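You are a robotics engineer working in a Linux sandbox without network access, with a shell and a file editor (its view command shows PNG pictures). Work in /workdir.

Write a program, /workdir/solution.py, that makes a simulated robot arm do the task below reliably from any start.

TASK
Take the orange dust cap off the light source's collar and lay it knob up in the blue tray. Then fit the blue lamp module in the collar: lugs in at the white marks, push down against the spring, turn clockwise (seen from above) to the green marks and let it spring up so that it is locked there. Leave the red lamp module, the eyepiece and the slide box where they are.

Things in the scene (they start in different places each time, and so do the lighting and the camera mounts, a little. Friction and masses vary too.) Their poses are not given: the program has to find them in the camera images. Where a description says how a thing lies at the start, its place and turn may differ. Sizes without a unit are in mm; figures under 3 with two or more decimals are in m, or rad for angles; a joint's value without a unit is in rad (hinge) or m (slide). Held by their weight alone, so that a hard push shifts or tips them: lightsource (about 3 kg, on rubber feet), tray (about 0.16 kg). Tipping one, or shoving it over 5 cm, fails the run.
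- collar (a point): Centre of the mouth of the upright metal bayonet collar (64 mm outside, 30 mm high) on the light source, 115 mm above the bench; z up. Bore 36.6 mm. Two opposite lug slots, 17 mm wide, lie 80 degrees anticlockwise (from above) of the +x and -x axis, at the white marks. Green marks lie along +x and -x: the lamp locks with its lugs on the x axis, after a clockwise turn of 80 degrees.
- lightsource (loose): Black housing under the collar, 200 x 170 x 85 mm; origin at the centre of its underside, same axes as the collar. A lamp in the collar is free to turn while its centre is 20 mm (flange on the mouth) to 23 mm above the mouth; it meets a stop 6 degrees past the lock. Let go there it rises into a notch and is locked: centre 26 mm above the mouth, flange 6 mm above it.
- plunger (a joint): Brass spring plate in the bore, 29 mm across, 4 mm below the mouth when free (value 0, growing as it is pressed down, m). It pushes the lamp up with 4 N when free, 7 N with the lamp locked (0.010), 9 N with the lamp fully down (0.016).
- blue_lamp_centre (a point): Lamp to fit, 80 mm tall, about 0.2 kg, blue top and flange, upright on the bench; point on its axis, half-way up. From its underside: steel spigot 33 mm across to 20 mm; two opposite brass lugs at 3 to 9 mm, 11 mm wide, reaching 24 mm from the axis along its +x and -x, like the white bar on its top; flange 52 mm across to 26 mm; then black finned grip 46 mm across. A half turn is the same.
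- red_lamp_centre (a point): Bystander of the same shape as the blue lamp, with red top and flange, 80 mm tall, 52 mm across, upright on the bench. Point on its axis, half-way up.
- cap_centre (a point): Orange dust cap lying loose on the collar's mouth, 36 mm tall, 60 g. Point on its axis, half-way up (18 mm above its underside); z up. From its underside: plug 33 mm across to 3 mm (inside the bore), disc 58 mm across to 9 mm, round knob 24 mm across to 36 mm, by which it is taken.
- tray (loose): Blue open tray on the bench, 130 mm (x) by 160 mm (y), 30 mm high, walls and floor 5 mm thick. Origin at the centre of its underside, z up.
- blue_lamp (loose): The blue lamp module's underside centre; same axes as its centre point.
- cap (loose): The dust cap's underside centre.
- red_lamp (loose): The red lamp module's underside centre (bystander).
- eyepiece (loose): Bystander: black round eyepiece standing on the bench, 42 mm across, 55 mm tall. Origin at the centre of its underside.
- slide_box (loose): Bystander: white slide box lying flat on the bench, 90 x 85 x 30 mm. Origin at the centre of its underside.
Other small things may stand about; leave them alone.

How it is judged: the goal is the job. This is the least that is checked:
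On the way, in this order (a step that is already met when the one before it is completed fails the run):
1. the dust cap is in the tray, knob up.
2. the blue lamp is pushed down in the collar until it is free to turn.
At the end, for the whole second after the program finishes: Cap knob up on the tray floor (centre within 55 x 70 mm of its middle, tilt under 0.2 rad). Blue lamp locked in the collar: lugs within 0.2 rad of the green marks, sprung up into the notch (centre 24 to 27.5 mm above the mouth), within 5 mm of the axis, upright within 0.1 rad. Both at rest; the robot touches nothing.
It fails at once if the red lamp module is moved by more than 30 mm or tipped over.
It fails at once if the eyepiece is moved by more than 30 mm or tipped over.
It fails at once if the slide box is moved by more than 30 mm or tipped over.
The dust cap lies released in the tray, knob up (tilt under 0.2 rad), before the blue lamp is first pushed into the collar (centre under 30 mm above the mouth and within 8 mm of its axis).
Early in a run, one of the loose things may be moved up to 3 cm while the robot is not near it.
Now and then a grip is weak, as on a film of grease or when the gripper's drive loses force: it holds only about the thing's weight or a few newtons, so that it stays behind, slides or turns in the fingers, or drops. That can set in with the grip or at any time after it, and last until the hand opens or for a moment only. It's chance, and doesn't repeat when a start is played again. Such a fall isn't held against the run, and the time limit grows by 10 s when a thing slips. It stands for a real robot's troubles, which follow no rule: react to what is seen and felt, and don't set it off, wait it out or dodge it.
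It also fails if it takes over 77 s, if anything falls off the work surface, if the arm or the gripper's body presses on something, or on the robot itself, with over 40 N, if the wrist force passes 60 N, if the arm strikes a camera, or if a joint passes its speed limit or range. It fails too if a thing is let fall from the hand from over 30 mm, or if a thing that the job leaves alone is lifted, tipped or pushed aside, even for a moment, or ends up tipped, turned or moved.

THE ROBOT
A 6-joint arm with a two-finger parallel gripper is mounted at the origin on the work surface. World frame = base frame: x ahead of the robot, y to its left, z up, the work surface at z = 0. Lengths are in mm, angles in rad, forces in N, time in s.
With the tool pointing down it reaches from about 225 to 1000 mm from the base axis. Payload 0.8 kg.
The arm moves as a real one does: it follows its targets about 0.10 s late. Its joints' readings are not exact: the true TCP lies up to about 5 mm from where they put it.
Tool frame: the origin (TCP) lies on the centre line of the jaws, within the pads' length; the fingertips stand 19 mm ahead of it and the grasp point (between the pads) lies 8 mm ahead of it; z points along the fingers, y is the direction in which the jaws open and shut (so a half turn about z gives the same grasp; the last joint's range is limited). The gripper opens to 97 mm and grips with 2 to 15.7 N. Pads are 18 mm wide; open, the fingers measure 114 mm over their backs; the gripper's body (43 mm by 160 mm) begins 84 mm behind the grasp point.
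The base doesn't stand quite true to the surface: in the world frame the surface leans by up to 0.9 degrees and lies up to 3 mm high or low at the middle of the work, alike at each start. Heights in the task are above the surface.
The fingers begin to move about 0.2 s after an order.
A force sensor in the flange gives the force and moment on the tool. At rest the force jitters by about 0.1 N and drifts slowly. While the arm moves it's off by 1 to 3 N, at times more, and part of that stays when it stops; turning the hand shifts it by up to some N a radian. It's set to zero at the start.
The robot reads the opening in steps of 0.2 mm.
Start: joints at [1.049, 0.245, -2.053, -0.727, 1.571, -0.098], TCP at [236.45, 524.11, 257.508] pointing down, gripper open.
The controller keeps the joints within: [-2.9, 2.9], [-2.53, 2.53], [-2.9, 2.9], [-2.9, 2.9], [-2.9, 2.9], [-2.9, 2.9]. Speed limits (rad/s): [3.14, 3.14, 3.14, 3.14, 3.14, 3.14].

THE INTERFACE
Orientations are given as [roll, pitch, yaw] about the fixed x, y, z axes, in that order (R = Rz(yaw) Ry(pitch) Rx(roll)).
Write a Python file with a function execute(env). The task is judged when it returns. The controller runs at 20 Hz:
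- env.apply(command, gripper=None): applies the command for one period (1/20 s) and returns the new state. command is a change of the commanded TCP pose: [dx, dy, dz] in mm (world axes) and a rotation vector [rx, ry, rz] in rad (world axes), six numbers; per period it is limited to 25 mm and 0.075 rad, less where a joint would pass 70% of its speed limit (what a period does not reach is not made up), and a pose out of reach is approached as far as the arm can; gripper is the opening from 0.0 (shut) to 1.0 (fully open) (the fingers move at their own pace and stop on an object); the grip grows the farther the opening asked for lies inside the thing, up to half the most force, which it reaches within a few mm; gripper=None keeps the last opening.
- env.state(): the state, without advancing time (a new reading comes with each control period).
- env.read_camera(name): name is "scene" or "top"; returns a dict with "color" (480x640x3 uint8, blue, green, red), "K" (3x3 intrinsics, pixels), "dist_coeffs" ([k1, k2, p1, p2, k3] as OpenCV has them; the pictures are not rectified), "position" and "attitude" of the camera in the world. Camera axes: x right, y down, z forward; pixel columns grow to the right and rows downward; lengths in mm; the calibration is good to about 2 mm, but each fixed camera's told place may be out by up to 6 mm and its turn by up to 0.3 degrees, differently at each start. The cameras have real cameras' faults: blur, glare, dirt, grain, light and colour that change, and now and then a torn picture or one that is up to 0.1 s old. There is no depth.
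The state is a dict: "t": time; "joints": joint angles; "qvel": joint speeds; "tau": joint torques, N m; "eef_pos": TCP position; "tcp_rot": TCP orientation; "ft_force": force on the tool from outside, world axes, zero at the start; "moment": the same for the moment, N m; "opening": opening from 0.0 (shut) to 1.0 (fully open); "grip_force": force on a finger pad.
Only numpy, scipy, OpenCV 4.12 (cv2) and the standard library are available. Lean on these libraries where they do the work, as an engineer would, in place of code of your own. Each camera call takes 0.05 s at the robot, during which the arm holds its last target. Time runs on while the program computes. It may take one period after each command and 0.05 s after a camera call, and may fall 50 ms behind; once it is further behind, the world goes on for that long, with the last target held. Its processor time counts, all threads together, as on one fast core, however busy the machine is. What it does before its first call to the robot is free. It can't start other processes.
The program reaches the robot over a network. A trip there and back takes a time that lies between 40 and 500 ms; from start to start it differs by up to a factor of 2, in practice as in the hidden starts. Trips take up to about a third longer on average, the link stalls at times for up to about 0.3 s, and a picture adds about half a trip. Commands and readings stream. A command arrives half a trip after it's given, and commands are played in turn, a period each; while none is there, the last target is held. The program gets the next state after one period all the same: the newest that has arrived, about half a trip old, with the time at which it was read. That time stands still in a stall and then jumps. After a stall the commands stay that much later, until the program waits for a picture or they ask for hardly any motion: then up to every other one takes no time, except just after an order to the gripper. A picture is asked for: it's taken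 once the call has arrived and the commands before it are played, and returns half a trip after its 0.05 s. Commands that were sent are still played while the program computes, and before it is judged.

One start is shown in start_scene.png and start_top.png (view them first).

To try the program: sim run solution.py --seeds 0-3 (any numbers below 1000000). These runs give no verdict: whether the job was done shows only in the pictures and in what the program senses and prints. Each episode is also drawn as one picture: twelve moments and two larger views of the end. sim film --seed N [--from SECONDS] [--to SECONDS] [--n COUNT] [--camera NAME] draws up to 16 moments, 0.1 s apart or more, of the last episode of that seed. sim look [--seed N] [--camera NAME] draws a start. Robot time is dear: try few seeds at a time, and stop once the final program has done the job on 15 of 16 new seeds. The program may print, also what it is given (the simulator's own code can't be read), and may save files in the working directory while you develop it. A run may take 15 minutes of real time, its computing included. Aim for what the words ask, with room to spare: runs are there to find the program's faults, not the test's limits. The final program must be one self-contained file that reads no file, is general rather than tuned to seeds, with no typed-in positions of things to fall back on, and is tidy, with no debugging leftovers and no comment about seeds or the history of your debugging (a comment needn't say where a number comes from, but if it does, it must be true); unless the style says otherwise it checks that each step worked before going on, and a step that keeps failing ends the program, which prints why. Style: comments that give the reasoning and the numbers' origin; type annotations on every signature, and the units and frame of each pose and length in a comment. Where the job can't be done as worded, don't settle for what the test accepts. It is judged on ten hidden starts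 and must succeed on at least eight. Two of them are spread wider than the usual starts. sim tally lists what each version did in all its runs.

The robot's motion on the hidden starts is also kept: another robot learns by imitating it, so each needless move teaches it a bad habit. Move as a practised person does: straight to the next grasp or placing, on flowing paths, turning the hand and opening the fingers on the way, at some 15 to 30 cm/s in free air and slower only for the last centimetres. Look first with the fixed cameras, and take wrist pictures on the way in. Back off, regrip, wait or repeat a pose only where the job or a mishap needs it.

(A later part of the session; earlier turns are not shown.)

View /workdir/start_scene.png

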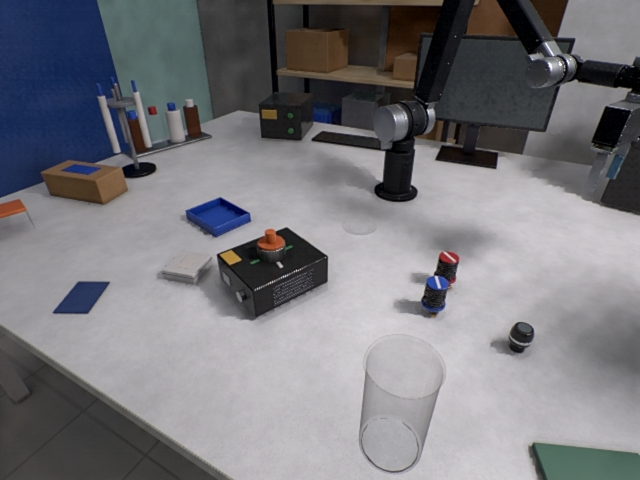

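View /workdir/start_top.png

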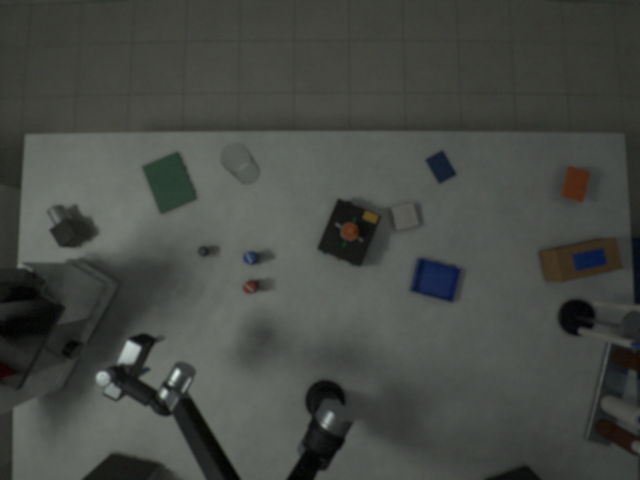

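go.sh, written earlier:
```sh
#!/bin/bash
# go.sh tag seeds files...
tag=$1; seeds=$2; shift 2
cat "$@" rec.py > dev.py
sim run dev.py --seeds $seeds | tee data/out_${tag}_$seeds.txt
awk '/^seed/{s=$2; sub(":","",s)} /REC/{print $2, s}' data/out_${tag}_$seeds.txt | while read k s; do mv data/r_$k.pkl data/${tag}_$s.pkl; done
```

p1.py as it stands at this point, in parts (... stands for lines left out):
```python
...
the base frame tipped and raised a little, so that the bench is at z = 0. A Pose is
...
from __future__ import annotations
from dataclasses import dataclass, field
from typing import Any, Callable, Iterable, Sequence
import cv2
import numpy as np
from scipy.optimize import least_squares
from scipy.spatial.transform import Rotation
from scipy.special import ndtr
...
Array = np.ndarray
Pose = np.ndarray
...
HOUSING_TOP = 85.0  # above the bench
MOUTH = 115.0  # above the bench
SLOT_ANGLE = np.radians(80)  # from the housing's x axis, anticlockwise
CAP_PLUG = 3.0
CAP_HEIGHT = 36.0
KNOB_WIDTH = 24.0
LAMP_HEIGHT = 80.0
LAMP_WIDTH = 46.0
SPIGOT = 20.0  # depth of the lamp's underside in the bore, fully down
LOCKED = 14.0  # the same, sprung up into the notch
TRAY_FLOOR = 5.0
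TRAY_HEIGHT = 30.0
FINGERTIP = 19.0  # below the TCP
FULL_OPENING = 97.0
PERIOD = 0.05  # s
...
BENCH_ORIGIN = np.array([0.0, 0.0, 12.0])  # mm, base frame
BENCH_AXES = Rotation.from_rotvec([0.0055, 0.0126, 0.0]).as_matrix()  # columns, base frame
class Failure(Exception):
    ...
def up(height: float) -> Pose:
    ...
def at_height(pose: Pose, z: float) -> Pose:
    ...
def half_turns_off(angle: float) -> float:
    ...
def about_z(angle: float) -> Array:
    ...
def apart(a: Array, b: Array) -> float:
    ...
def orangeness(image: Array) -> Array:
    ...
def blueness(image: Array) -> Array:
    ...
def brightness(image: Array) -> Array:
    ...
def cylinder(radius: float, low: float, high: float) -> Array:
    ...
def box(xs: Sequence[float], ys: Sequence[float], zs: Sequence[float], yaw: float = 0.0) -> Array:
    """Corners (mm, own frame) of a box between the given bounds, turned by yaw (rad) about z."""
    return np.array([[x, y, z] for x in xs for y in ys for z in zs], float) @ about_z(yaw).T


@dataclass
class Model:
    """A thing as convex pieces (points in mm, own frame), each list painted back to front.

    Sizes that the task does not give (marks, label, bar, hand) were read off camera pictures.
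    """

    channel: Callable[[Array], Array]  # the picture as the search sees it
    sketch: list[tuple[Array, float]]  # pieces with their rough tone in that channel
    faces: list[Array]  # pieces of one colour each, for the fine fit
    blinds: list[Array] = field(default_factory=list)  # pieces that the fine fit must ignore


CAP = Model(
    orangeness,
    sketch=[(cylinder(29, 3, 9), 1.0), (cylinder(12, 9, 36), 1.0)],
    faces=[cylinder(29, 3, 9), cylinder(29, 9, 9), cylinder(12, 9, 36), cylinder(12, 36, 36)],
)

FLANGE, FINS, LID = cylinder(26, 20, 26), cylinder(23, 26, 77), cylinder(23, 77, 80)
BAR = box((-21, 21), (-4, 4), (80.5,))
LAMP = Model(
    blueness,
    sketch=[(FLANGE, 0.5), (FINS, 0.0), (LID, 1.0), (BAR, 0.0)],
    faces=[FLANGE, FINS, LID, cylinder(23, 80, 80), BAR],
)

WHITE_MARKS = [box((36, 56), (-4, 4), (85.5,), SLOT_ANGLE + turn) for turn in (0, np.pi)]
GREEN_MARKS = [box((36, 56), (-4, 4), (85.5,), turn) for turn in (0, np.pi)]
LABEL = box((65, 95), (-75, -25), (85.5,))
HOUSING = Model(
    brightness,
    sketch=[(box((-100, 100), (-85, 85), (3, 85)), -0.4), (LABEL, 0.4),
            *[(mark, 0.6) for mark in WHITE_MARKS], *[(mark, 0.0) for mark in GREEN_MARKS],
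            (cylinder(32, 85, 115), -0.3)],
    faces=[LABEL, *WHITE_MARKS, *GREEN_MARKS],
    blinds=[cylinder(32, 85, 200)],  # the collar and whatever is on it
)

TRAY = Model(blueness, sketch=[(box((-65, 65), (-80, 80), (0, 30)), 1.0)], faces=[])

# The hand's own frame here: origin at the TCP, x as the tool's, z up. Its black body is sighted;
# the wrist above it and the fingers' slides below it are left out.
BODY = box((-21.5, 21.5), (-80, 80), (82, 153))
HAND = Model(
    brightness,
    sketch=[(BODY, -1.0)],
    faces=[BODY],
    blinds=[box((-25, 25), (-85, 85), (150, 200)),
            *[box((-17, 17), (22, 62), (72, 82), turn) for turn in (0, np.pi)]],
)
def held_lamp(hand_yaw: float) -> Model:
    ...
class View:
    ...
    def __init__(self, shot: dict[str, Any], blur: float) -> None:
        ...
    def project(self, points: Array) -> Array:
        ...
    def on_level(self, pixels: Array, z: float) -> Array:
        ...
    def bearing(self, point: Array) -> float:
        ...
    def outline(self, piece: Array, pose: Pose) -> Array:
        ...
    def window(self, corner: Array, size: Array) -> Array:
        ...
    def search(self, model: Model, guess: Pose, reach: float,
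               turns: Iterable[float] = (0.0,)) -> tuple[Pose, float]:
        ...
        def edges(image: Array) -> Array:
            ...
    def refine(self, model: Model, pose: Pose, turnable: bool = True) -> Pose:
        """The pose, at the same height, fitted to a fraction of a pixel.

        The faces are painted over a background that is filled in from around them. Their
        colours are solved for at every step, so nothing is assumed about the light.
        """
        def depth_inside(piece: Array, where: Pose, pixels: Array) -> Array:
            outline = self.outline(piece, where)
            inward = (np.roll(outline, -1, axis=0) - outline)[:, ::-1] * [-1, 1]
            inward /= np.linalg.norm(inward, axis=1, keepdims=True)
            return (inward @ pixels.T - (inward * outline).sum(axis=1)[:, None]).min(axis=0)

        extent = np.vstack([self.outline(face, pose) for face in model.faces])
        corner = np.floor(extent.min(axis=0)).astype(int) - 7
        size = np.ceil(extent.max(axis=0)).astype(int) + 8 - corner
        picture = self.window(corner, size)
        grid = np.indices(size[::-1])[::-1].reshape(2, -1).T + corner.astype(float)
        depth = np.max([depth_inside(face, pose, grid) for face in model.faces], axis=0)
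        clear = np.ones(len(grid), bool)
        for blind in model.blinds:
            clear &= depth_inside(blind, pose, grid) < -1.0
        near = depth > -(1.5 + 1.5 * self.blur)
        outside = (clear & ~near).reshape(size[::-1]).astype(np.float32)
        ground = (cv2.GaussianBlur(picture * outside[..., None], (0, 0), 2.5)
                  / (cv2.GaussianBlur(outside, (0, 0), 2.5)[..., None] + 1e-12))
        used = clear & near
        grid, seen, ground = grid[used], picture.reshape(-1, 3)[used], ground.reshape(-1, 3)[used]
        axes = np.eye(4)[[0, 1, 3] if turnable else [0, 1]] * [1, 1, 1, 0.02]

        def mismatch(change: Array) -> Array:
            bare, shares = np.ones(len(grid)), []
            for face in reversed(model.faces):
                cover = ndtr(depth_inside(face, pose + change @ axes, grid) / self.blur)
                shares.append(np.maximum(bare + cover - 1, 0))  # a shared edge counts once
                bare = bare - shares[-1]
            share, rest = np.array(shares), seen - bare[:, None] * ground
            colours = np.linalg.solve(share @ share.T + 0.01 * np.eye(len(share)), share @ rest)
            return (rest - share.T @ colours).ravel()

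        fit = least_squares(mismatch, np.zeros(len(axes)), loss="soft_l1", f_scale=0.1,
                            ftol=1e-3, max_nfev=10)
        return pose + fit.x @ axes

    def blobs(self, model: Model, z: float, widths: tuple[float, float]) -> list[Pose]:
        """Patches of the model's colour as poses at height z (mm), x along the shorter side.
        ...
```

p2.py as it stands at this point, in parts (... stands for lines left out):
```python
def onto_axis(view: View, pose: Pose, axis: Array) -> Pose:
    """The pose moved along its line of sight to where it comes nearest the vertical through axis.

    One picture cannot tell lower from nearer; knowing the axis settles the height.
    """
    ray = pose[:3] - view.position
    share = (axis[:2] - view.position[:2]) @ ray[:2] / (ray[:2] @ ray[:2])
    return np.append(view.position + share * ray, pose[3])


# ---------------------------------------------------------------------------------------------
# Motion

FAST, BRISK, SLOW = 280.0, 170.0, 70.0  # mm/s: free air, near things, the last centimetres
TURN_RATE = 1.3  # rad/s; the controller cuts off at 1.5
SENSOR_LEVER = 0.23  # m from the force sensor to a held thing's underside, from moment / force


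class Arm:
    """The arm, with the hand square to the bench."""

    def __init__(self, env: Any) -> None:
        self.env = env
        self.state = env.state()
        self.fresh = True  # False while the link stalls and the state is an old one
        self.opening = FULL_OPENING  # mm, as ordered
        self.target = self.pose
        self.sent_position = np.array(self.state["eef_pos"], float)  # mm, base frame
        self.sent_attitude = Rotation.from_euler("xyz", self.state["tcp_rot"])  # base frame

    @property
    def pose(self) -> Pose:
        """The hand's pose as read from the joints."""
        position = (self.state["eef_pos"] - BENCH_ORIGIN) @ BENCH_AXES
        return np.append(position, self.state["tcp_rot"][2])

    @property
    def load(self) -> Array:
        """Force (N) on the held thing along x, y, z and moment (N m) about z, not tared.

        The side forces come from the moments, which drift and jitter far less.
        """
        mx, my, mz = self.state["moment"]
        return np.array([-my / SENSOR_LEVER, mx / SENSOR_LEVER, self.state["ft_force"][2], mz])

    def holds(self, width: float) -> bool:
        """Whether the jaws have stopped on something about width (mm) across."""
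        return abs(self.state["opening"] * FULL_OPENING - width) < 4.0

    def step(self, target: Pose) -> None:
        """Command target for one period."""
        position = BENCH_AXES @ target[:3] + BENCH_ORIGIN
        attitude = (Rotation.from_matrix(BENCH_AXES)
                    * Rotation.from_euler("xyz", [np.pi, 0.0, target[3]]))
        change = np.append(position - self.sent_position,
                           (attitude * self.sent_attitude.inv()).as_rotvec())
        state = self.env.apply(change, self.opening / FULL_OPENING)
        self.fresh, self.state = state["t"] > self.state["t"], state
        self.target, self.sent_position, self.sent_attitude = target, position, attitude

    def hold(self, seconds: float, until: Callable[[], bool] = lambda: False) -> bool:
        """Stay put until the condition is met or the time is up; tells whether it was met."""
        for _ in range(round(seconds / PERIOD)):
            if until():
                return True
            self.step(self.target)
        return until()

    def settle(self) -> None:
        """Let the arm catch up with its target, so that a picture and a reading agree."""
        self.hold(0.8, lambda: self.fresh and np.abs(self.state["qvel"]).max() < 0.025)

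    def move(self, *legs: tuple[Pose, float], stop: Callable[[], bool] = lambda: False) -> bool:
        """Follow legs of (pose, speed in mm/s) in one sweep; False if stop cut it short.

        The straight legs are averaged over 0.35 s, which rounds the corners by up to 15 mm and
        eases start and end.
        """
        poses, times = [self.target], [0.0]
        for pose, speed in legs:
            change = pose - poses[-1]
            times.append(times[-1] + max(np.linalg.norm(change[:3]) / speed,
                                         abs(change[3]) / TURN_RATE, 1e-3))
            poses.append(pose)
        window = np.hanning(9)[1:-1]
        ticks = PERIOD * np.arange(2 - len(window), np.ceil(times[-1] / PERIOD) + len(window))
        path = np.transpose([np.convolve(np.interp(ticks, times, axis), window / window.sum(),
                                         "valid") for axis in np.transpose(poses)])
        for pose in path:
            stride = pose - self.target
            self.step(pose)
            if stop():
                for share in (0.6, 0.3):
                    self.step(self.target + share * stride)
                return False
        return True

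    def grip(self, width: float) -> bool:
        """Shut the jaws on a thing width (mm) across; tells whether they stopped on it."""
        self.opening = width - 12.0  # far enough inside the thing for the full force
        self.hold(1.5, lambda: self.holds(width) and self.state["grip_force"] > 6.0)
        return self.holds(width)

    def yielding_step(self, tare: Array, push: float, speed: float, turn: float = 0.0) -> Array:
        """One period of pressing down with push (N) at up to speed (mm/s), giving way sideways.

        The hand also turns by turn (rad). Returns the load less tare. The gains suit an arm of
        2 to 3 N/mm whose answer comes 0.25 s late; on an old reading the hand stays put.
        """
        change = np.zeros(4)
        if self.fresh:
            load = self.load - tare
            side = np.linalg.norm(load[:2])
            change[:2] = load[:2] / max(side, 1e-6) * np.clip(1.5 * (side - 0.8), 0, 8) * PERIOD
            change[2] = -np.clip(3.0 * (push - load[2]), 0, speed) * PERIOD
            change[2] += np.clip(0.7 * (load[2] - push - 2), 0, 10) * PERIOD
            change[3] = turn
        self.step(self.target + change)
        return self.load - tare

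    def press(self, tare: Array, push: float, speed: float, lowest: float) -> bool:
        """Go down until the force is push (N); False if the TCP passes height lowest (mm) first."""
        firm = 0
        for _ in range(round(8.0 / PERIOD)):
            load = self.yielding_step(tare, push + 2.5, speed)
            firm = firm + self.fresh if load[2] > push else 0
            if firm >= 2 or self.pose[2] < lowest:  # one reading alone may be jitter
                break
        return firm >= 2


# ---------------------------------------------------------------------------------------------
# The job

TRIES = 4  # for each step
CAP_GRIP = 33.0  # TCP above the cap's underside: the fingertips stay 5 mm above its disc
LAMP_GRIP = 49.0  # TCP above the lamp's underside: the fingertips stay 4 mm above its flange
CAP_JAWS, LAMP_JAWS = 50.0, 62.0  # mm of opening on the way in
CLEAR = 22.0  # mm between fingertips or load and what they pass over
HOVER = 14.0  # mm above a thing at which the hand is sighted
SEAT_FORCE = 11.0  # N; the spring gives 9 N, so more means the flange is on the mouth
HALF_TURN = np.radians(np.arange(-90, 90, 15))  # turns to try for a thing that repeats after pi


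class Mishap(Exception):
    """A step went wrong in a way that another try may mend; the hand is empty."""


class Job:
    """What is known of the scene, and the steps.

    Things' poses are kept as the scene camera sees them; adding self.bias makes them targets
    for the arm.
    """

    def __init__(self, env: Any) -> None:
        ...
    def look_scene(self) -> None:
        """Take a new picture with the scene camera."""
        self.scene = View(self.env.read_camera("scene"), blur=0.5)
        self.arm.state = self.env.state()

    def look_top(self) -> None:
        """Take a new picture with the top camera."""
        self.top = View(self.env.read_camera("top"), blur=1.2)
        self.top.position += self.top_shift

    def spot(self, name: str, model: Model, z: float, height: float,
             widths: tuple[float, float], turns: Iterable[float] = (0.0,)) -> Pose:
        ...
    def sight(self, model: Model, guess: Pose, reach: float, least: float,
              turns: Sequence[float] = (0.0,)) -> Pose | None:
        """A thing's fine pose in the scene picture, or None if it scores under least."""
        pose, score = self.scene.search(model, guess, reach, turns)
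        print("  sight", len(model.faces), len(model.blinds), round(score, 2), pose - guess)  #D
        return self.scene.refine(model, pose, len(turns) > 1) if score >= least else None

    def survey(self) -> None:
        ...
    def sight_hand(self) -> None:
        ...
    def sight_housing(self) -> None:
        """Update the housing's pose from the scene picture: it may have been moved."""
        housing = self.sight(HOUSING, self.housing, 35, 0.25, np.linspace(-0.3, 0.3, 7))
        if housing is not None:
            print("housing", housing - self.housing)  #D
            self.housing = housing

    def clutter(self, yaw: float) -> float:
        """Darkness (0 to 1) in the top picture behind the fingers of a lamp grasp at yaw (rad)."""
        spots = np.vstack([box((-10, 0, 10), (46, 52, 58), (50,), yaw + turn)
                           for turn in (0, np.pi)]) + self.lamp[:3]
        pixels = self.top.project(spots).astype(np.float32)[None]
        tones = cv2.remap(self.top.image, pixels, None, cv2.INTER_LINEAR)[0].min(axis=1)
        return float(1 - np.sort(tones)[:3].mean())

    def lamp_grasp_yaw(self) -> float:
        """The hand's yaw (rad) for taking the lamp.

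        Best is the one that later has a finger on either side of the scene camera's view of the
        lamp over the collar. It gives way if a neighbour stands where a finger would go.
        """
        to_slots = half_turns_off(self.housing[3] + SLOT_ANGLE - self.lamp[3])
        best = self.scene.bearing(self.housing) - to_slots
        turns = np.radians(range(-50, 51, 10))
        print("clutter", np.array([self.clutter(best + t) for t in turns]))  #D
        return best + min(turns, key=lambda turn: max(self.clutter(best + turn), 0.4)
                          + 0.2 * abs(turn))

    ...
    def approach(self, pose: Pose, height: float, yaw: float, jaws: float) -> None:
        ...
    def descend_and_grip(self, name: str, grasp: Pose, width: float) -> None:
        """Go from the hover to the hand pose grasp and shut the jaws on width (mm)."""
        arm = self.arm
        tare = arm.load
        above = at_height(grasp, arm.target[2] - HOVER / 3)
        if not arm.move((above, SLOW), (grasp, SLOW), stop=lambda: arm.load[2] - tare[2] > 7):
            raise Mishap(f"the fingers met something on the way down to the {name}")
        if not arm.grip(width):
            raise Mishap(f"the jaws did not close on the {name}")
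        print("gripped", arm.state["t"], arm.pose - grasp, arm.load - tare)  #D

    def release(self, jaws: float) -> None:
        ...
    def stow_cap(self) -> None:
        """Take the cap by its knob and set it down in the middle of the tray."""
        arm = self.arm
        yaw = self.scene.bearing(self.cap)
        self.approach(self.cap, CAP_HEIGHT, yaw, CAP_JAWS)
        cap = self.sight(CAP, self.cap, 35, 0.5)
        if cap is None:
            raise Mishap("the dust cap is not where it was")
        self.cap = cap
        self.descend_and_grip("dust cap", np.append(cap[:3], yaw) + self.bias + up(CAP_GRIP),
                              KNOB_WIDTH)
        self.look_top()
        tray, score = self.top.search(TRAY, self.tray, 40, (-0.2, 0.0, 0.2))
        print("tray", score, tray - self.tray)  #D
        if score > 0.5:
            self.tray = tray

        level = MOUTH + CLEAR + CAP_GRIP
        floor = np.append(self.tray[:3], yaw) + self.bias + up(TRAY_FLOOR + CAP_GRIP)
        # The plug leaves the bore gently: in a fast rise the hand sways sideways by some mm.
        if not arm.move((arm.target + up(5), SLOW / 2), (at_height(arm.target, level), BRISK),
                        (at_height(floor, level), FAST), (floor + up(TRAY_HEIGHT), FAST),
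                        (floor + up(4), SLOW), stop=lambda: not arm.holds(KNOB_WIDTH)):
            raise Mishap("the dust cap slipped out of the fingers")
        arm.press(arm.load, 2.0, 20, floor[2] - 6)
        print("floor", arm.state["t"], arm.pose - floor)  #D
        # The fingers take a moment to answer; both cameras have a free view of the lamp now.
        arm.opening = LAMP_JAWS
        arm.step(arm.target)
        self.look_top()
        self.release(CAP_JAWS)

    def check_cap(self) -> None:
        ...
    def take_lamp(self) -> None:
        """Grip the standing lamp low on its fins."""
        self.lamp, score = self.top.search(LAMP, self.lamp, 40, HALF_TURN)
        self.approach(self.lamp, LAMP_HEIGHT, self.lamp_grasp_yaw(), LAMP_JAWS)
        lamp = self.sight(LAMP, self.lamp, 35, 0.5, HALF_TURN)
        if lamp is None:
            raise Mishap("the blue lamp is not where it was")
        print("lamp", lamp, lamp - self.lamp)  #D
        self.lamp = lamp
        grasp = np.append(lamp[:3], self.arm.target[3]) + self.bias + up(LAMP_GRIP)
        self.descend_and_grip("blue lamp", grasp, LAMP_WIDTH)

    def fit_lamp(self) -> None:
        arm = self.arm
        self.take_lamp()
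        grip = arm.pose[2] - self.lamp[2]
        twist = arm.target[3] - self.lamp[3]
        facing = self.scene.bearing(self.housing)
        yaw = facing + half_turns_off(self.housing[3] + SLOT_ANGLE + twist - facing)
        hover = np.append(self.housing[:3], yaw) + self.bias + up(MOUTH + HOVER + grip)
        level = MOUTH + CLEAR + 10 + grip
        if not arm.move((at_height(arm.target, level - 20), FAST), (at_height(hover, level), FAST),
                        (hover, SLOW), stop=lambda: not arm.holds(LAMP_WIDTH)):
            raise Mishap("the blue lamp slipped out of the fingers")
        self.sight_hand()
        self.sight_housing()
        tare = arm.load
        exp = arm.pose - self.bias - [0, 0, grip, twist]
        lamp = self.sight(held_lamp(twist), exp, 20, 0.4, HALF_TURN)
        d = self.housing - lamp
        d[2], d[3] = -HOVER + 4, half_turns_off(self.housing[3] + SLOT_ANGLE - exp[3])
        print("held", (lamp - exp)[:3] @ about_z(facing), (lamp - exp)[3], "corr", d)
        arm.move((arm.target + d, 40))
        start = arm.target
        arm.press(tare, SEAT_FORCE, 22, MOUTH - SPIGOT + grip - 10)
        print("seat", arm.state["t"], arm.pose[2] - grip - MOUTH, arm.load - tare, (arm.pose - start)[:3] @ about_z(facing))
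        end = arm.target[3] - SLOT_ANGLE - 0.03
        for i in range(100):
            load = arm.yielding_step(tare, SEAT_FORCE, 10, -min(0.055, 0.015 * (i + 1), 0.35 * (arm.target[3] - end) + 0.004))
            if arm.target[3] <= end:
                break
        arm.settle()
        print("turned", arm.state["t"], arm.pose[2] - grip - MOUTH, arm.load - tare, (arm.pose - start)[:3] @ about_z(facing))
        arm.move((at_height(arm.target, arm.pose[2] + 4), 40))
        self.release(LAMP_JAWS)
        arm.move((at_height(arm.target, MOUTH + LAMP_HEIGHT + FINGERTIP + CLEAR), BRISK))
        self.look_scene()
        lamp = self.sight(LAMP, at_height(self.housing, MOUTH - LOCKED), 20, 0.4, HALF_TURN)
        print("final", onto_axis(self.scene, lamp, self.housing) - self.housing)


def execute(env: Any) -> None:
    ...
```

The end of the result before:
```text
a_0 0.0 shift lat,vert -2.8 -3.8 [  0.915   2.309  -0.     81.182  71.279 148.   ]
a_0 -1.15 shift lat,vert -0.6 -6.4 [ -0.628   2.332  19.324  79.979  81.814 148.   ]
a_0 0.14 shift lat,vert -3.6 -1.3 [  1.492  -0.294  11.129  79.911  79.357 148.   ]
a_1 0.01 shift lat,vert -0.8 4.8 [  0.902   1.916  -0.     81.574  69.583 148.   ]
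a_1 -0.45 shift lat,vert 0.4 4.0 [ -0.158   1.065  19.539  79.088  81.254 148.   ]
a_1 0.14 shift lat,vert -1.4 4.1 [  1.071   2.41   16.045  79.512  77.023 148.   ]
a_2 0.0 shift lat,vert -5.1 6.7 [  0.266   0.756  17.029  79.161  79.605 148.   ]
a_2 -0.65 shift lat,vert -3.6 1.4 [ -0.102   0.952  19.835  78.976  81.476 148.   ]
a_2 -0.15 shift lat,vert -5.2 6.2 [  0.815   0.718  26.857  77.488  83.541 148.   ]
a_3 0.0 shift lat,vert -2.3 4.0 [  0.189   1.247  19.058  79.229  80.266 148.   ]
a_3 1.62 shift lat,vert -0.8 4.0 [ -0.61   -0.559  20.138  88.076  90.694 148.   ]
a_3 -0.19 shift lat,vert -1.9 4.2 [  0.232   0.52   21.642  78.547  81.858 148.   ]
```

```bash
cd /workdir; python3 - <<'E'
s=open('p1.py').read()
s=s.replace("box((-21.5, 21.5), (-80, 80), (82, 153))","box((-19.5, 19.5), (-79, 79), (81, 148))").replace("(150, 200)","(144, 200)")
s=s.replace("""        colours are solved for at every step, so nothing is assumed about the light.
""","""        colours are solved for at every step, so nothing is assumed about the light. One more
        unknown swells or shrinks all outlines alike, as bright things bloom over dark ones.
""")
s=s.replace("""                cover = ndtr(depth_inside(face, pose + change @ axes, grid) / self.blur)
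""","""                inside = depth_inside(face, pose + change[1:] @ axes, grid) + 0.3 * change[0]
                cover = ndtr(inside / self.blur)
""").replace("np.zeros(len(axes))","np.zeros(1 + len(axes))").replace("fit.x @ axes","fit.x[1:] @ axes")
open('p1.py','w').write(s)
s=open('p2.py').read()
s=s[:s.index("# The job\n")]
s=s[:s.rindex("# -----")].rstrip()+"\n"
open('p2.py','w').write(s)
E
cat > p3.py <<'E'


# ---------------------------------------------------------------------------------------------
# The job

TRIES = 4  # of one step before giving up
CAP_GRIP = 33.0  # mm, TCP above the cap's underside: the fingertips stay 5 mm above its disc
# TCP above the lamp's underside, mm. The pads lie along all the fins, so the lamp cannot tilt,
# and if it slides under the push, the fingertips meet its flange after 4 mm.
LAMP_GRIP = 49.0
CAP_JAWS, LAMP_JAWS = 50.0, 62.0  # mm of opening on the way in
CLEAR = 25.0  # mm between fingertips or load and the collar, the highest thing passed over
HOVER = 15.0  # mm between fingertips or load and the target while the picture is taken
PEEK = 55.0  # mm, fingertips above the lamp, at which no finger hides its bar from the camera
SEAT_FORCE = 11.0  # N; the spring gives 9 N, so more means the flange is on the mouth
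OVERTURN = 0.03  # rad past the green marks, to make up for creep in the pads; the stop is at 0.1
HALF_TURN = np.radians(np.arange(-90, 90, 15))  # turns to try for a thing that repeats after pi


class Mishap(Exception):
    """A step went wrong in a way that another try may mend; nothing hangs in the hand."""


class Job:
    """What is known of the scene, and the steps."""

    def __init__(self, env: Any) -> None:
        self.env = env
        self.arm = Arm(env)
        # Corrections (mm) to the cameras' told places, which make them agree with the arm.
        self.scene_shift, self.top_shift = np.zeros(3), np.zeros(3)
        self.scene: View  # the newest pictures
        self.top: View
        self.housing: Pose  # where things were last at rest
        self.tray: Pose
        self.cap: Pose
        self.lamp: Pose
        self.cap_stowed = False
        self.carry: Pose = np.zeros(4)  # the hand's pose less the held lamp's

    # Seeing

    def look_scene(self) -> None:
        """Take a new picture with the scene camera."""
        self.scene = View(self.env.read_camera("scene"), blur=0.5)
        self.scene.position += self.scene_shift
        self.arm.state = self.env.state()

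    def look_top(self) -> None:
        """Take a new picture with the top camera."""
        self.top = View(self.env.read_camera("top"), blur=1.2)
        self.top.position += self.top_shift

    def align_scene(self, seen: Array, true: Array) -> None:
        """Shift the scene camera across its line of sight so that point seen falls on true (mm)."""
        ray, miss = true - self.scene.position, true - seen
        shift = miss - ray * (ray @ miss) / (ray @ ray)
        self.scene_shift += shift
        self.scene.position += shift

    def spot(self, model: Model, z: float, height: float, widths: tuple[float, float],
             turns: Sequence[float] = (0.0,)) -> list[Pose]:
        """Matches in the whole top picture, best first, for a thing standing at height z (mm).

        Its coloured face is height (mm) above its underside and between widths (mm) long.
        """
        found = [self.top.search(model, blob - up(height), 12, turns)
                 for blob in self.top.blobs(model, z + height, widths)]
        print("  spot", sorted(round(f[1], 2) for f in found))  #D
        return [pose for pose, score in sorted(found, key=lambda match: -match[1]) if score > 0.6]

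    def sight(self, model: Model, guess: Pose, reach: float, least: float,
              turns: Sequence[float] = (0.0,)) -> Pose | None:
        """A thing's fine pose in the scene picture, or None if it scores under least.

        It is looked for at the guess's height, within reach (mm) and turns (rad).
        """
        pose, score = self.scene.search(model, guess, reach, turns)
        print("  sight", {(4,0):'cap',(5,0):'lamp',(5,1):'housing',(5,2):'held',(1,3):'hand'}.get((len(model.faces), len(model.blinds))), round(score, 2))  #D
        return self.scene.refine(model, pose, len(turns) > 1) if score >= least else None

    def survey(self) -> None:
        """Find everything with both cameras before the first move."""
        for _ in range(TRIES):
            self.look_top()
            self.look_scene()
            caps = self.spot(CAP, MOUTH - CAP_PLUG, 9, (45, 110))
            trays = self.spot(TRAY, 0, TRAY_HEIGHT, (135, 220))
            lamps = self.spot(LAMP, 0, LAMP_HEIGHT, (25, 95), HALF_TURN)
            if not (caps and trays and lamps):
                continue
            rough, _ = self.top.search(HOUSING, at_height(caps[0], 0), 5,
                                       np.radians(range(0, 360, 12)))
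            self.housing = self.top.refine(HOUSING, rough)
            oblique = self.sight(HOUSING, self.housing, 25, 0.2, (-0.05, 0.0, 0.05))
            if oblique is not None and abs(oblique[3] - self.housing[3]) < 0.1:
                self.align_scene(oblique[:3], self.housing[:3])
                self.cap, self.tray, self.lamp = caps[0], trays[0], lamps[0]
                print("survey", self.housing, self.tray, self.lamp, oblique - self.housing)  #D
                return
        raise Failure("cannot find all of light source, dust cap, tray and blue lamp")

    def sight_hand(self) -> None:
        """Take a scene picture with the arm at rest and align the camera on the hand in it."""
        self.arm.settle()
        for _ in range(2):
            self.look_scene()
            hand = self.sight(HAND, self.arm.pose, 16, 0.2)
            if hand is not None:
                edge = up(BODY[:, 2].min())  # the body's lower edge is what the fit rests on
                self.align_scene((hand + edge)[:3], (self.arm.pose + edge)[:3])
                print("shift", self.arm.state["t"], self.scene_shift)  #D
                return

    def sight_housing(self) -> None:
        """Update the housing's pose from the scene picture: it may have been moved."""
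        housing = self.sight(HOUSING, self.housing, 35, 0.2, np.linspace(-0.3, 0.3, 7))
        if housing is not None:
            print("housing", housing - self.housing)  #D
            self.housing = housing

    def sight_lamp(self, guess: Pose, least: float) -> Pose | None:
        """The standing lamp near guess, as sight gives it; in the collar also its true height."""
        lamp = self.sight(LAMP, guess, 35, least, HALF_TURN)
        if lamp is not None and self.on_collar(guess):
            return onto_axis(self.scene, lamp, self.housing)
        return lamp

    def on_collar(self, pose: Pose) -> bool:
        """Whether a thing at pose is on the collar's axis."""
        return apart(pose, self.housing) < 8

    def in_tray(self, pose: Pose) -> bool:
        """Whether a thing at pose has its centre well inside the tray's walls."""
        x, y, _ = (pose - self.tray)[:3] @ about_z(self.tray[3])
        return abs(x) < 38 and abs(y) < 53

    def clutter(self, yaw: float) -> float:
        """Darkness (0 to 1) in the top picture behind the fingers of a lamp grasp at yaw (rad)."""
        spots = np.vstack([box((-10, 0, 10), (44, 49, 54), (50,), yaw + turn)
                           for turn in (0, np.pi)]) + self.lamp[:3]
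        pixels = self.top.project(spots).astype(np.float32)[None]
        tones = cv2.remap(self.top.image, pixels, None, cv2.INTER_LINEAR)[0].min(axis=1)
        return float(1 - np.sort(tones)[:3].mean())

    def lamp_grasp_yaw(self) -> float:
        """The hand's yaw (rad) for taking the lamp.

        Best is the one that, at the slots, leaves the lamp in the scene camera's view between
        the fingers. It gives way if something darker than a shadow stands where a finger goes.
        """
        best = self.scene.bearing(self.housing) - self.to_slots(self.lamp)
        if self.lamp[2] > TRAY_HEIGHT:
            return best
        turns = np.radians(range(-40, 41, 10))
        print("  clutter", np.array([self.clutter(best + t) for t in turns]))  #D
        return best + min(turns, key=lambda turn: max(self.clutter(best + turn), 0.45)
                          + 0.15 * abs(turn))

    def to_slots(self, lamp: Pose) -> float:
        """The shortest turn (rad) that brings the lugs of a lamp at this pose over the slots."""
        return half_turns_off(self.housing[3] + SLOT_ANGLE - lamp[3])

    # Grasping

    def approach(self, hover: Pose, jaws: float) -> None:
        """Bring the empty hand to hover, clear of the collar, opening to jaws (mm) on the way."""
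        arm = self.arm
        arm.opening = jaws
        if apart(arm.target, hover) < 30:
            arm.move((hover, BRISK))
            return
        level = MOUTH + FINGERTIP + CLEAR
        arm.move((at_height(arm.target, max(arm.target[2], level)), FAST),
                 (at_height(hover, max(hover[2] + 15, level)), FAST), (hover, BRISK))

    def descend_and_grip(self, name: str, grasp: Pose, top: float, width: float) -> None:
        """Take a thing width (mm) across with the hand at grasp; its top is at height top (mm)."""
        arm = self.arm
        tare = arm.load
        above = at_height(grasp, top + FINGERTIP + 10)
        if not arm.move((above, BRISK), (grasp + up(20), BRISK), (grasp, SLOW),
                        stop=lambda: arm.load[2] - tare[2] > 8):
            raise Mishap(f"the fingers met something on the way down to the {name}")
        if not arm.grip(width):
            raise Mishap(f"the jaws did not close on the {name}")
        print("gripped", arm.state["t"], arm.pose - grasp, arm.load - tare, arm.state["grip_force"])  #D

    def release(self, jaws: float) -> None:
        """Open the hand to jaws (mm) and wait until the fingers have let go."""
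        self.arm.opening = jaws
        self.arm.hold(1.5, lambda: self.arm.state["opening"] * FULL_OPENING > jaws - 12)

    # The cap

    def stow_cap(self) -> None:
        """Take the cap by its knob and set it down in the middle of the tray."""
        arm = self.arm
        self.cap[3] = self.scene.bearing(self.cap)  # the hand shows the camera its broad side
        self.approach(self.cap + up(CAP_HEIGHT + FINGERTIP + HOVER), CAP_JAWS)
        self.look_top()
        tray, score = self.top.search(TRAY, self.tray, 40, (-0.2, 0.0, 0.2))
        print("tray", score, tray - self.tray)  #D
        if score > 0.5:  # else the arm hides it
            self.tray = tray
        self.sight_hand()
        self.sight_housing()
        cap = self.sight(CAP, self.cap, 35, 0.5)
        if cap is None:
            raise Mishap("the dust cap is not where it was")
        self.cap = cap
        self.descend_and_grip("dust cap", cap + up(CAP_GRIP), cap[2] + CAP_HEIGHT, KNOB_WIDTH)

        tare = arm.load
        level = MOUTH + HOVER + CAP_GRIP
        floor = np.append(self.tray[:3], cap[3]) + up(TRAY_FLOOR + CAP_GRIP)
        # The plug leaves the bore gently: in a fast rise the hand sways sideways by some mm.
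        if not arm.move((arm.target + up(5), SLOW / 2), (at_height(arm.target, level), BRISK),
                        (at_height(floor, level), FAST), (floor + up(TRAY_HEIGHT), FAST),
                        (floor + up(5), SLOW), stop=lambda: not arm.holds(KNOB_WIDTH)):
            raise Mishap("the dust cap slipped out of the fingers")
        arm.press(arm.load, 2.0, 20, floor[2] - 4)
        print("floor", arm.state["t"], arm.pose - floor)  #D
        self.cap, self.cap_stowed = floor - up(CAP_GRIP), True
        # The fingers take a moment to answer: time for a picture with the arm far from the lamp.
        arm.opening = LAMP_JAWS
        arm.step(arm.target)
        self.look_top()
        lamp, score = self.top.search(LAMP, self.lamp, 40, HALF_TURN)
        print("toplamp", score, lamp - self.lamp)  #D
        if score > 0.6:
            self.lamp = self.top.refine(LAMP, lamp)
        self.release(CAP_JAWS)

    def check_cap(self) -> None:
        """Make sure from the top picture that the cap lies flat in the tray."""
        cap, score = self.top.search(CAP, self.cap, 40)
        tray, tray_score = self.top.search(TRAY, self.tray, 40, (-0.2, 0.0, 0.2))
        if tray_score > 0.5:
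            self.tray = tray
        print("cap check", score, tray_score, cap - self.tray)  #D
        if score < 0.6 or not self.in_tray(cap):
            self.cap_stowed = False
            raise Mishap("the dust cap is not in the tray")

    # The lamp

    def take_lamp(self) -> None:
        """Grip the standing lamp low on its fins."""
        grasp = np.append(self.lamp[:3], self.lamp_grasp_yaw())
        self.approach(grasp + up(LAMP_HEIGHT + FINGERTIP + PEEK), LAMP_JAWS)
        if self.lamp[2] < TRAY_FLOOR:  # from here the arm hides nothing of the tray
            self.look_top()
            self.check_cap()
        self.sight_hand()
        lamp = self.sight_lamp(self.lamp, 0.5)
        if lamp is None:
            raise Mishap("the blue lamp is not where it was")
        print("lamp", lamp, lamp - self.lamp)  #D
        self.lamp = lamp
        grasp = np.append(lamp[:3], grasp[3]) + up(LAMP_GRIP)
        self.descend_and_grip("blue lamp", grasp, lamp[2] + LAMP_HEIGHT, LAMP_WIDTH)
        self.carry = np.array([0.0, 0.0, self.arm.pose[2] - lamp[2], grasp[3] - lamp[3]])

    def carry_lamp(self) -> None:
        """Lift the lamp and bring it just over the collar, lugs over the slots."""
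        arm = self.arm
        yaw = arm.target[3] + self.to_slots(self.lamp)
        facing = self.scene.bearing(self.housing)
        hover = np.append(self.housing[:3], facing + half_turns_off(yaw - facing))
        hover += up(MOUTH + HOVER + self.carry[2])
        if self.on_collar(self.lamp):
            legs = [(at_height(arm.target, hover[2]), SLOW), (hover, SLOW)]
        else:
            legs = [(arm.target + up(10), SLOW), (at_height(arm.target, hover[2]), FAST),
                    (hover + up(15), FAST), (hover, SLOW)]
        tare = arm.load
        arm.move(*legs, stop=lambda: not arm.holds(LAMP_WIDTH) or arm.load[2] - tare[2] > 8)
        if not arm.holds(LAMP_WIDTH):
            raise Mishap("the blue lamp slipped out of the fingers")

    def aim_lamp(self) -> Pose:
        """The hand pose that has the held lamp's underside in the mouth, from a new picture."""
        for _ in range(TRIES):
            self.sight_hand()
            if not self.arm.holds(LAMP_WIDTH):
                raise Mishap("the blue lamp slipped out of the fingers")
            hand = self.arm.pose
            expected = hand - self.carry
            lamp = self.sight(held_lamp(self.carry[3]), expected, 35, 0.4, HALF_TURN)
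            if lamp is not None:
                break
        else:
            lamp = expected
        self.sight_housing()
        print("held", (lamp - expected)[:3] @ about_z(self.scene.bearing(lamp)), (lamp - expected)[3])  #D
        if apart(lamp, expected) > 6:  # more than a grasp is out by: it has slid in the fingers
            lamp = onto_axis(self.scene, lamp, expected)
            self.carry[2] = hand[2] - lamp[2]
        # Between the fingers the bar is read less well than on the bench.
        twist = half_turns_off(lamp[3] - expected[3])
        self.carry[3] -= twist if abs(twist) > 0.12 else twist / 3
        aim = at_height(hand + self.housing - lamp, MOUTH + self.carry[2])
        aim[3] = hand[3] + self.to_slots(hand - self.carry)
        return aim

    def seat_lamp(self) -> Array:
        """Push the lamp through the slots until it is fully down; returns the free-air load."""
        arm = self.arm
        # Should the lugs land beside the slots, the later tries lean one way, then the other.
        for lean in (0.0, 0.0, 0.1, -0.1):
            aim = self.aim_lamp() + [0, 0, 0, lean]
            tare = arm.load
            print("aim", aim - arm.target)  #D
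            arm.move((aim + up(7), SLOW), (aim + up(3), SLOW / 2))
            arm.press(tare, SEAT_FORCE, 25, MOUTH - SPIGOT + LAMP_GRIP - 8)
            print("SEAT", arm.state["t"], arm.load - tare, (arm.pose - aim)[:3] @ about_z(self.scene.bearing(aim)))  #D
            if not arm.holds(LAMP_WIDTH):
                raise Mishap("the blue lamp slipped out of the fingers")
            if arm.pose[2] < aim[2] - SPIGOT + 4:
                return tare
            arm.move((at_height(arm.target, aim[2] + HOVER / 2), SLOW))
        raise Failure("the blue lamp does not go into the collar")

    def turn_lamp(self, tare: Array) -> None:
        """Keep the lamp pressed down, turn it to the green marks and let the spring lift it."""
        arm = self.arm
        # The lugs lie between the slots and the stop, so the turn is read from half-way.
        lugs = arm.target[3] - self.carry[3] - self.housing[3]
        end = arm.target[3] - half_turns_off(lugs - SLOT_ANGLE / 2) - SLOT_ANGLE / 2 - OVERTURN
        stride = 0.0
        for _ in range(round(6.0 / PERIOD)):
            left, load = arm.target[3] - end, arm.load - tare
            if left <= 0 or load[3] > 0.35 or not arm.holds(LAMP_WIDTH):
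                break
            # Ease in and out, and wait whenever the spring is winning.
            stride = min(stride + 0.015, TURN_RATE * PERIOD, 0.35 * left + 0.004)
            stride *= load[2] > SEAT_FORCE - 2.5
            arm.yielding_step(tare, SEAT_FORCE + 0.5, 12, -stride)
        arm.hold(0.5, lambda: abs(arm.pose[3] - arm.target[3]) < 0.02)
        print("turned", arm.state["t"], arm.load - tare, arm.pose - self.carry - self.housing)  #D
        arm.opening = LAMP_JAWS
        arm.move((at_height(arm.target, arm.pose[2] + SPIGOT - LOCKED), SLOW))
        self.release(LAMP_JAWS)

    def check_lock(self) -> None:
        """Lift the hand away and make sure that the lamp is in the notch."""
        self.lamp = at_height(self.housing, MOUTH - LOCKED)
        clear = self.lamp[2] + LAMP_HEIGHT + FINGERTIP + PEEK + 10
        self.arm.move((at_height(self.arm.target, clear), BRISK))
        for _ in range(2):
            self.look_scene()
            lamp = self.sight_lamp(self.lamp, 0.5)
            if lamp is not None:
                print("FINAL", self.arm.state["t"], lamp - self.lamp)  #D
                if (abs(half_turns_off(lamp[3] - self.lamp[3])) < 0.13
                        and abs(lamp[2] - self.lamp[2]) < 4 and self.on_collar(lamp)):
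                    return
        raise Mishap("the blue lamp is not locked")

    def fit_lamp(self) -> None:
        """Take the lamp from wherever it stands and lock it in the collar."""
        self.take_lamp()
        if self.on_collar(self.lamp) and self.lamp[2] < MOUTH - 9:  # its lugs are already under
            tare = self.arm.load - up(2.0)  # as if its 2 N hung in the hand
            self.arm.press(tare, SEAT_FORCE, 20, MOUTH - SPIGOT + LAMP_GRIP - 8)
        else:
            self.carry_lamp()
            tare = self.seat_lamp()
        self.turn_lamp(tare)
        self.check_lock()

    def recover(self) -> None:
        raise Failure("no recovery yet")

    def run(self) -> None:
        """Do the job, looking again and going on from there after each mishap."""
        self.survey()
        for attempt in range(TRIES + 1):
            try:
                if attempt:
                    self.recover()
                if not self.cap_stowed:
                    self.stow_cap()
                self.fit_lamp()
                return
            except Mishap as mishap:
                print(f"At {self.arm.state['t']:.1f} s: {mishap}.")
        raise Failure("too many mishaps")


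def execute(env: Any) -> None:
    """Entry point."""
    np.set_printoptions(precision=2, suppress=True, linewidth=200)  #D
    try:
        Job(env).run()
        print("Done: the cap is in the tray and the lamp is locked.")
    except Failure as failure:
        print(f"Stopped: {failure}.")
E
./go.sh b 1-4 p1.py p2.py p3.py
```

```text
seed 1: ran (21.86 s, 0.21 s of it while the program computed)
  peaks (forces smoothed over 0.04 s; joint_speed as a share of its limit): {'wrist_N': 15.1, 'joint_speed': 0.52}
  printed:
      spot [0.46, 0.95]
      spot [0.91]
      spot [0.95]
      sight housing 0.67
    survey [591.86 162.8    0.     6.65] [ 479.36 -344.17    0.      0.21] [496.6  336.35   0.     4.17] [17.2 -5.2  0.   0. ]
    tray 0.8992582559585571 [0. 0. 0. 0.]
      sight hand 0.54
    shift 2.8917 [-4.59 -1.84  4.48]
      sight housing 0.6
    housing [ 7.31 -9.18  0.    0.  ]
      sight cap 0.8
    gripped 4.1833 [ 0.46  0.13  0.68 -0.  ] [-0.08  0.17 -0.1   0.  ] 7.850642949342728
    floor 7.8833 [ 0.28 -0.27  0.87 -0.  ]
    toplamp 0.933129608631134 [ 0. -0.  0.  0.]
      clutter [-0.02 -0.05 -0.05 -0.04 -0.03 -0.01  0.02  0.06  0.13]
    cap check 0.9534896016120911 0.7283127903938293 [ 0.75 33.89  5.    0.08]
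      sight hand 0.44
    shift 11.9167 [-4.24  0.17  3.72]
      sight lamp 0.83
    lamp [504.79 331.42   0.     4.06] [ 5.92 -6.56  0.    0.04]
    gripped 13.4667 [ 0.44  0.43  0.93 -0.  ] [ 0.04 -0.13  1.13  0.02] 7.841683477163315
      sight hand 0.57
    shift 15.5333 [-4.74 -1.77  5.92]
      sight held 0.86
      sight housing 0.55
    housing [-1.85 -0.31  0.    0.  ]
    held [-0.5   0.48 -0.  ] 0.01274888911864025
    aim [ -1.23  -0.63 -15.    -0.  ]
    SEAT 17.4583 [-2.4  -0.29 17.64  0.01] [  2.25  -0.29 -19.9 ]
    turned 18.9583 [-0.2   0.08 16.25 -0.12] [ 3.33 -0.05 95.01 -3.16]
      sight lamp 0.86
    FINAL 20.5417 [ 0.14 -0.48 -1.56 -0.02]
    Done: the cap is in the tray and the lamp is locked.
    REC 0492918
seed 2: ran (22.44 s, 0.2 s of it while the program computed)
  peaks (forces smoothed over 0.04 s; joint_speed as a share of its limit): {'wrist_N': 18.9, 'joint_speed': 0.42}
  printed:
      spot [0.43, 0.49, 0.94]
      spot [0.86]
      spot [0.52, 0.92]
      sight housing 0.46
    survey [587.41 -45.84   0.     5.96] [ 530.22 -241.77    0.      3.02] [625.15 334.96   0.     3.17] [ 2.7  10.9   0.   -0.01]
    tray 0.8218294978141785 [0. 0. 0. 0.]
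      sight hand 0.54
    shift 3.5917 [-1.05 -6.42  7.16]
      sight housing 0.43
    housing [-7.28 -2.06  0.    0.  ]
      sight cap 0.86
    gripped 4.8417 [0.3  0.34 0.56 0.  ] [-0.12 -0.04  0.59 -0.  ] 7.891166657209396
    floor 7.4417 [ 0.53 -0.79  1.21 -0.  ]
    toplamp 0.9443156123161316 [ 7.08 30.41  0.    0.  ]
      clutter [-0.08  0.07  0.27  0.41  0.44  0.44  0.44  0.42  0.35]
    cap check 0.9613311290740967 0.655799925327301 [ 3.72  3.82  5.   -2.46]
      sight hand 0.54
    shift 11.4083 [ 1.72 -3.33  2.57]
      sight lamp 0.79
    lamp [634.08 363.45   0.     3.18] [-0.47 -0.61  0.   -0.03]
    gripped 12.9583 [0.31 0.74 0.99 0.  ] [ 0.09  0.3  -0.14  0.  ] 7.846329510211945
      sight hand 0.54
    shift 15.8583 [ 0.46 -5.57  7.93]
      sight held 0.78
      sight housing 0.47
    housing [0.49 0.07 0.   0.  ]
    held [-3.28  1.46  0.  ] -0.013666670296427874
    aim [  4.04   0.58 -15.     0.01]
    SEAT 17.8667 [-3.98  0.63 18.63 -0.01] [  1.6   -1.11 -20.17]
    turned 19.525 [-2.34 -4.79 19.16  0.13] [ 6.14 -0.99 92.72 -3.15]
      sight lamp 0.86
    FINAL 21.1083 [-0.    0.01 -1.09  0.05]
    Done: the cap is in the tray and the lamp is locked.
    REC 0504425
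seed 3: ran (22.71 s, 0.23 s of it while the program computed)
  peaks (forces smoothed over 0.04 s; joint_speed as a share of its limit): {'wrist_N': 15.52, 'joint_speed': 0.42}
  printed:
      spot [0.48, 0.51, 0.95]
      spot [0.88]
      spot [0.57, 0.88]
      sight housing 0.63
    survey [561.07 -85.03   0.     0.07] [ 552.33 -380.26    0.      2.75] [600.67 342.49   0.     2.52] [ 6.02  9.98  0.   -0.  ]
    tray 0.8759111762046814 [0. 0. 0. 0.]
      sight hand 0.55
    shift 3.5 [-1.29 -3.41  3.29]
      sight housing 0.61
    housing [0.62 3.77 0.   0.  ]
      sight cap 0.9
    gripped 4.8167 [0.36 0.38 0.63 0.  ] [-0.    0.04  1.02  0.01] 7.848527133464813
    floor 7.6083 [ 0.6   0.14  3.07 -0.  ]
    toplamp 0.8831887245178223 [-0. -0.  0.  0.]
      clutter [-0.09 -0.09 -0.09 -0.08 -0.02  0.15  0.35  0.41  0.42]
    cap check 0.955626368522644 0.7006295919418335 [15.22 -3.62  5.   -2.18]
      sight hand 0.63
    shift 11.8833 [-0.11 -1.5   1.18]
      sight lamp 0.85
    lamp [608.39 346.28   0.     2.58] [6.95 3.86 0.   0.07]
    gripped 13.4333 [0.28 0.52 0.86 0.  ] [ 0.29  0.37  0.21 -0.01] 7.8459084033966064
      sight hand 0.57
    shift 16.55 [-0.8  -2.88  4.42]
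      sight held 0.8
      sight housing 0.58
    housing [-0.89 -0.59  0.    0.  ]
    held [0.47 1.   0.  ] 0.007720092357134334
    aim [ -0.75  -1.68 -15.    -0.  ]
    SEAT 18.4167 [-2.42  0.51 16.64  0.  ] [  1.58  -1.24 -19.94]
    turned 19.8583 [-0.21  1.03 17.19  0.04] [ 2.32 -1.3  94.51 -0.02]
      sight lamp 0.86
    FINAL 21.3917 [ 0.65 -1.   -1.14  0.02]
    Done: the cap is in the tray and the lamp is locked.
    REC 0517466
seed 4: ran (22.8 s, 0.27 s of it while the program computed)
  peaks (forces smoothed over 0.04 s; joint_speed as a share of its limit): {'wrist_N': 15.98, 'joint_speed': 0.42}
  printed:
      spot [0.48, 0.5, 0.95]
      spot [0.72]
      spot [0.93]
      sight housing 0.56
    survey [711.49  -1.74   0.     5.93] [ 509.31 -412.98    0.      0.15] [551.54 205.79   0.     2.69] [4.41 1.29 0.   0.02]
    tray 0.7343260645866394 [0. 0. 0. 0.]
      sight hand 0.6
    shift 3.5833 [ 1.61 -2.04 -1.89]
      sight housing 0.55
    housing [7.89 1.06 0.   0.02]
      sight cap 0.82
    gripped 5.0 [ 0.4  -0.16  0.6   0.  ] [-0.02 -0.13  0.2  -0.  ] 7.849472612142563
    floor 8.55 [0.97 0.14 0.69 0.  ]
    toplamp 0.9222409725189209 [ 3.84 -3.71  0.    0.  ]
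      clutter [0.38 0.39 0.41 0.43 0.46 0.5  0.48 0.41 0.26]
    cap check 0.9578402638435364 0.5702130794525146 [  0.15 -11.31   5.     0.48]
      sight hand 0.25
    shift 12.325 [ 1.93 -0.76 -3.13]
      sight lamp 0.89
    lamp [559.66 206.11   0.     2.57] [ 5.61  2.06  0.   -0.01]
    gripped 13.875 [0.37 0.53 0.91 0.  ] [-0.09  0.07 -0.81  0.  ] 7.839921712875366
      sight hand 0.57
    shift 16.4333 [ 1.55 -2.49 -0.49]
      sight held 0.87
      sight housing 0.46
    housing [-1.42 -1.63  0.    0.  ]
    held [1.69 1.94 0.  ] 0.014332228411152892
    aim [ -1.64  -4.19 -15.    -0.  ]
    SEAT 18.4 [-3.36  3.04 15.34 -0.03] [  2.45  -0.88 -19.56]
    turned 19.8583 [ 0.46  1.11 14.12 -0.05] [ 2.7  -1.71 95.38 -6.3 ]
      sight lamp 0.88
    FINAL 21.4333 [ 1.2  -1.62 -0.69  0.03]
    Done: the cap is in the tray and the lamp is locked.
    REC 0494024
seed 1 drawn, picture: /workdir/pics/film_17_1.png
seed 2 drawn, picture: /workdir/pics/film_17_2.png
seed 3 drawn, picture: /workdir/pics/film_17_3.png
seed 4 drawn, picture: /workdir/pics/film_17_4.png
4 run
```

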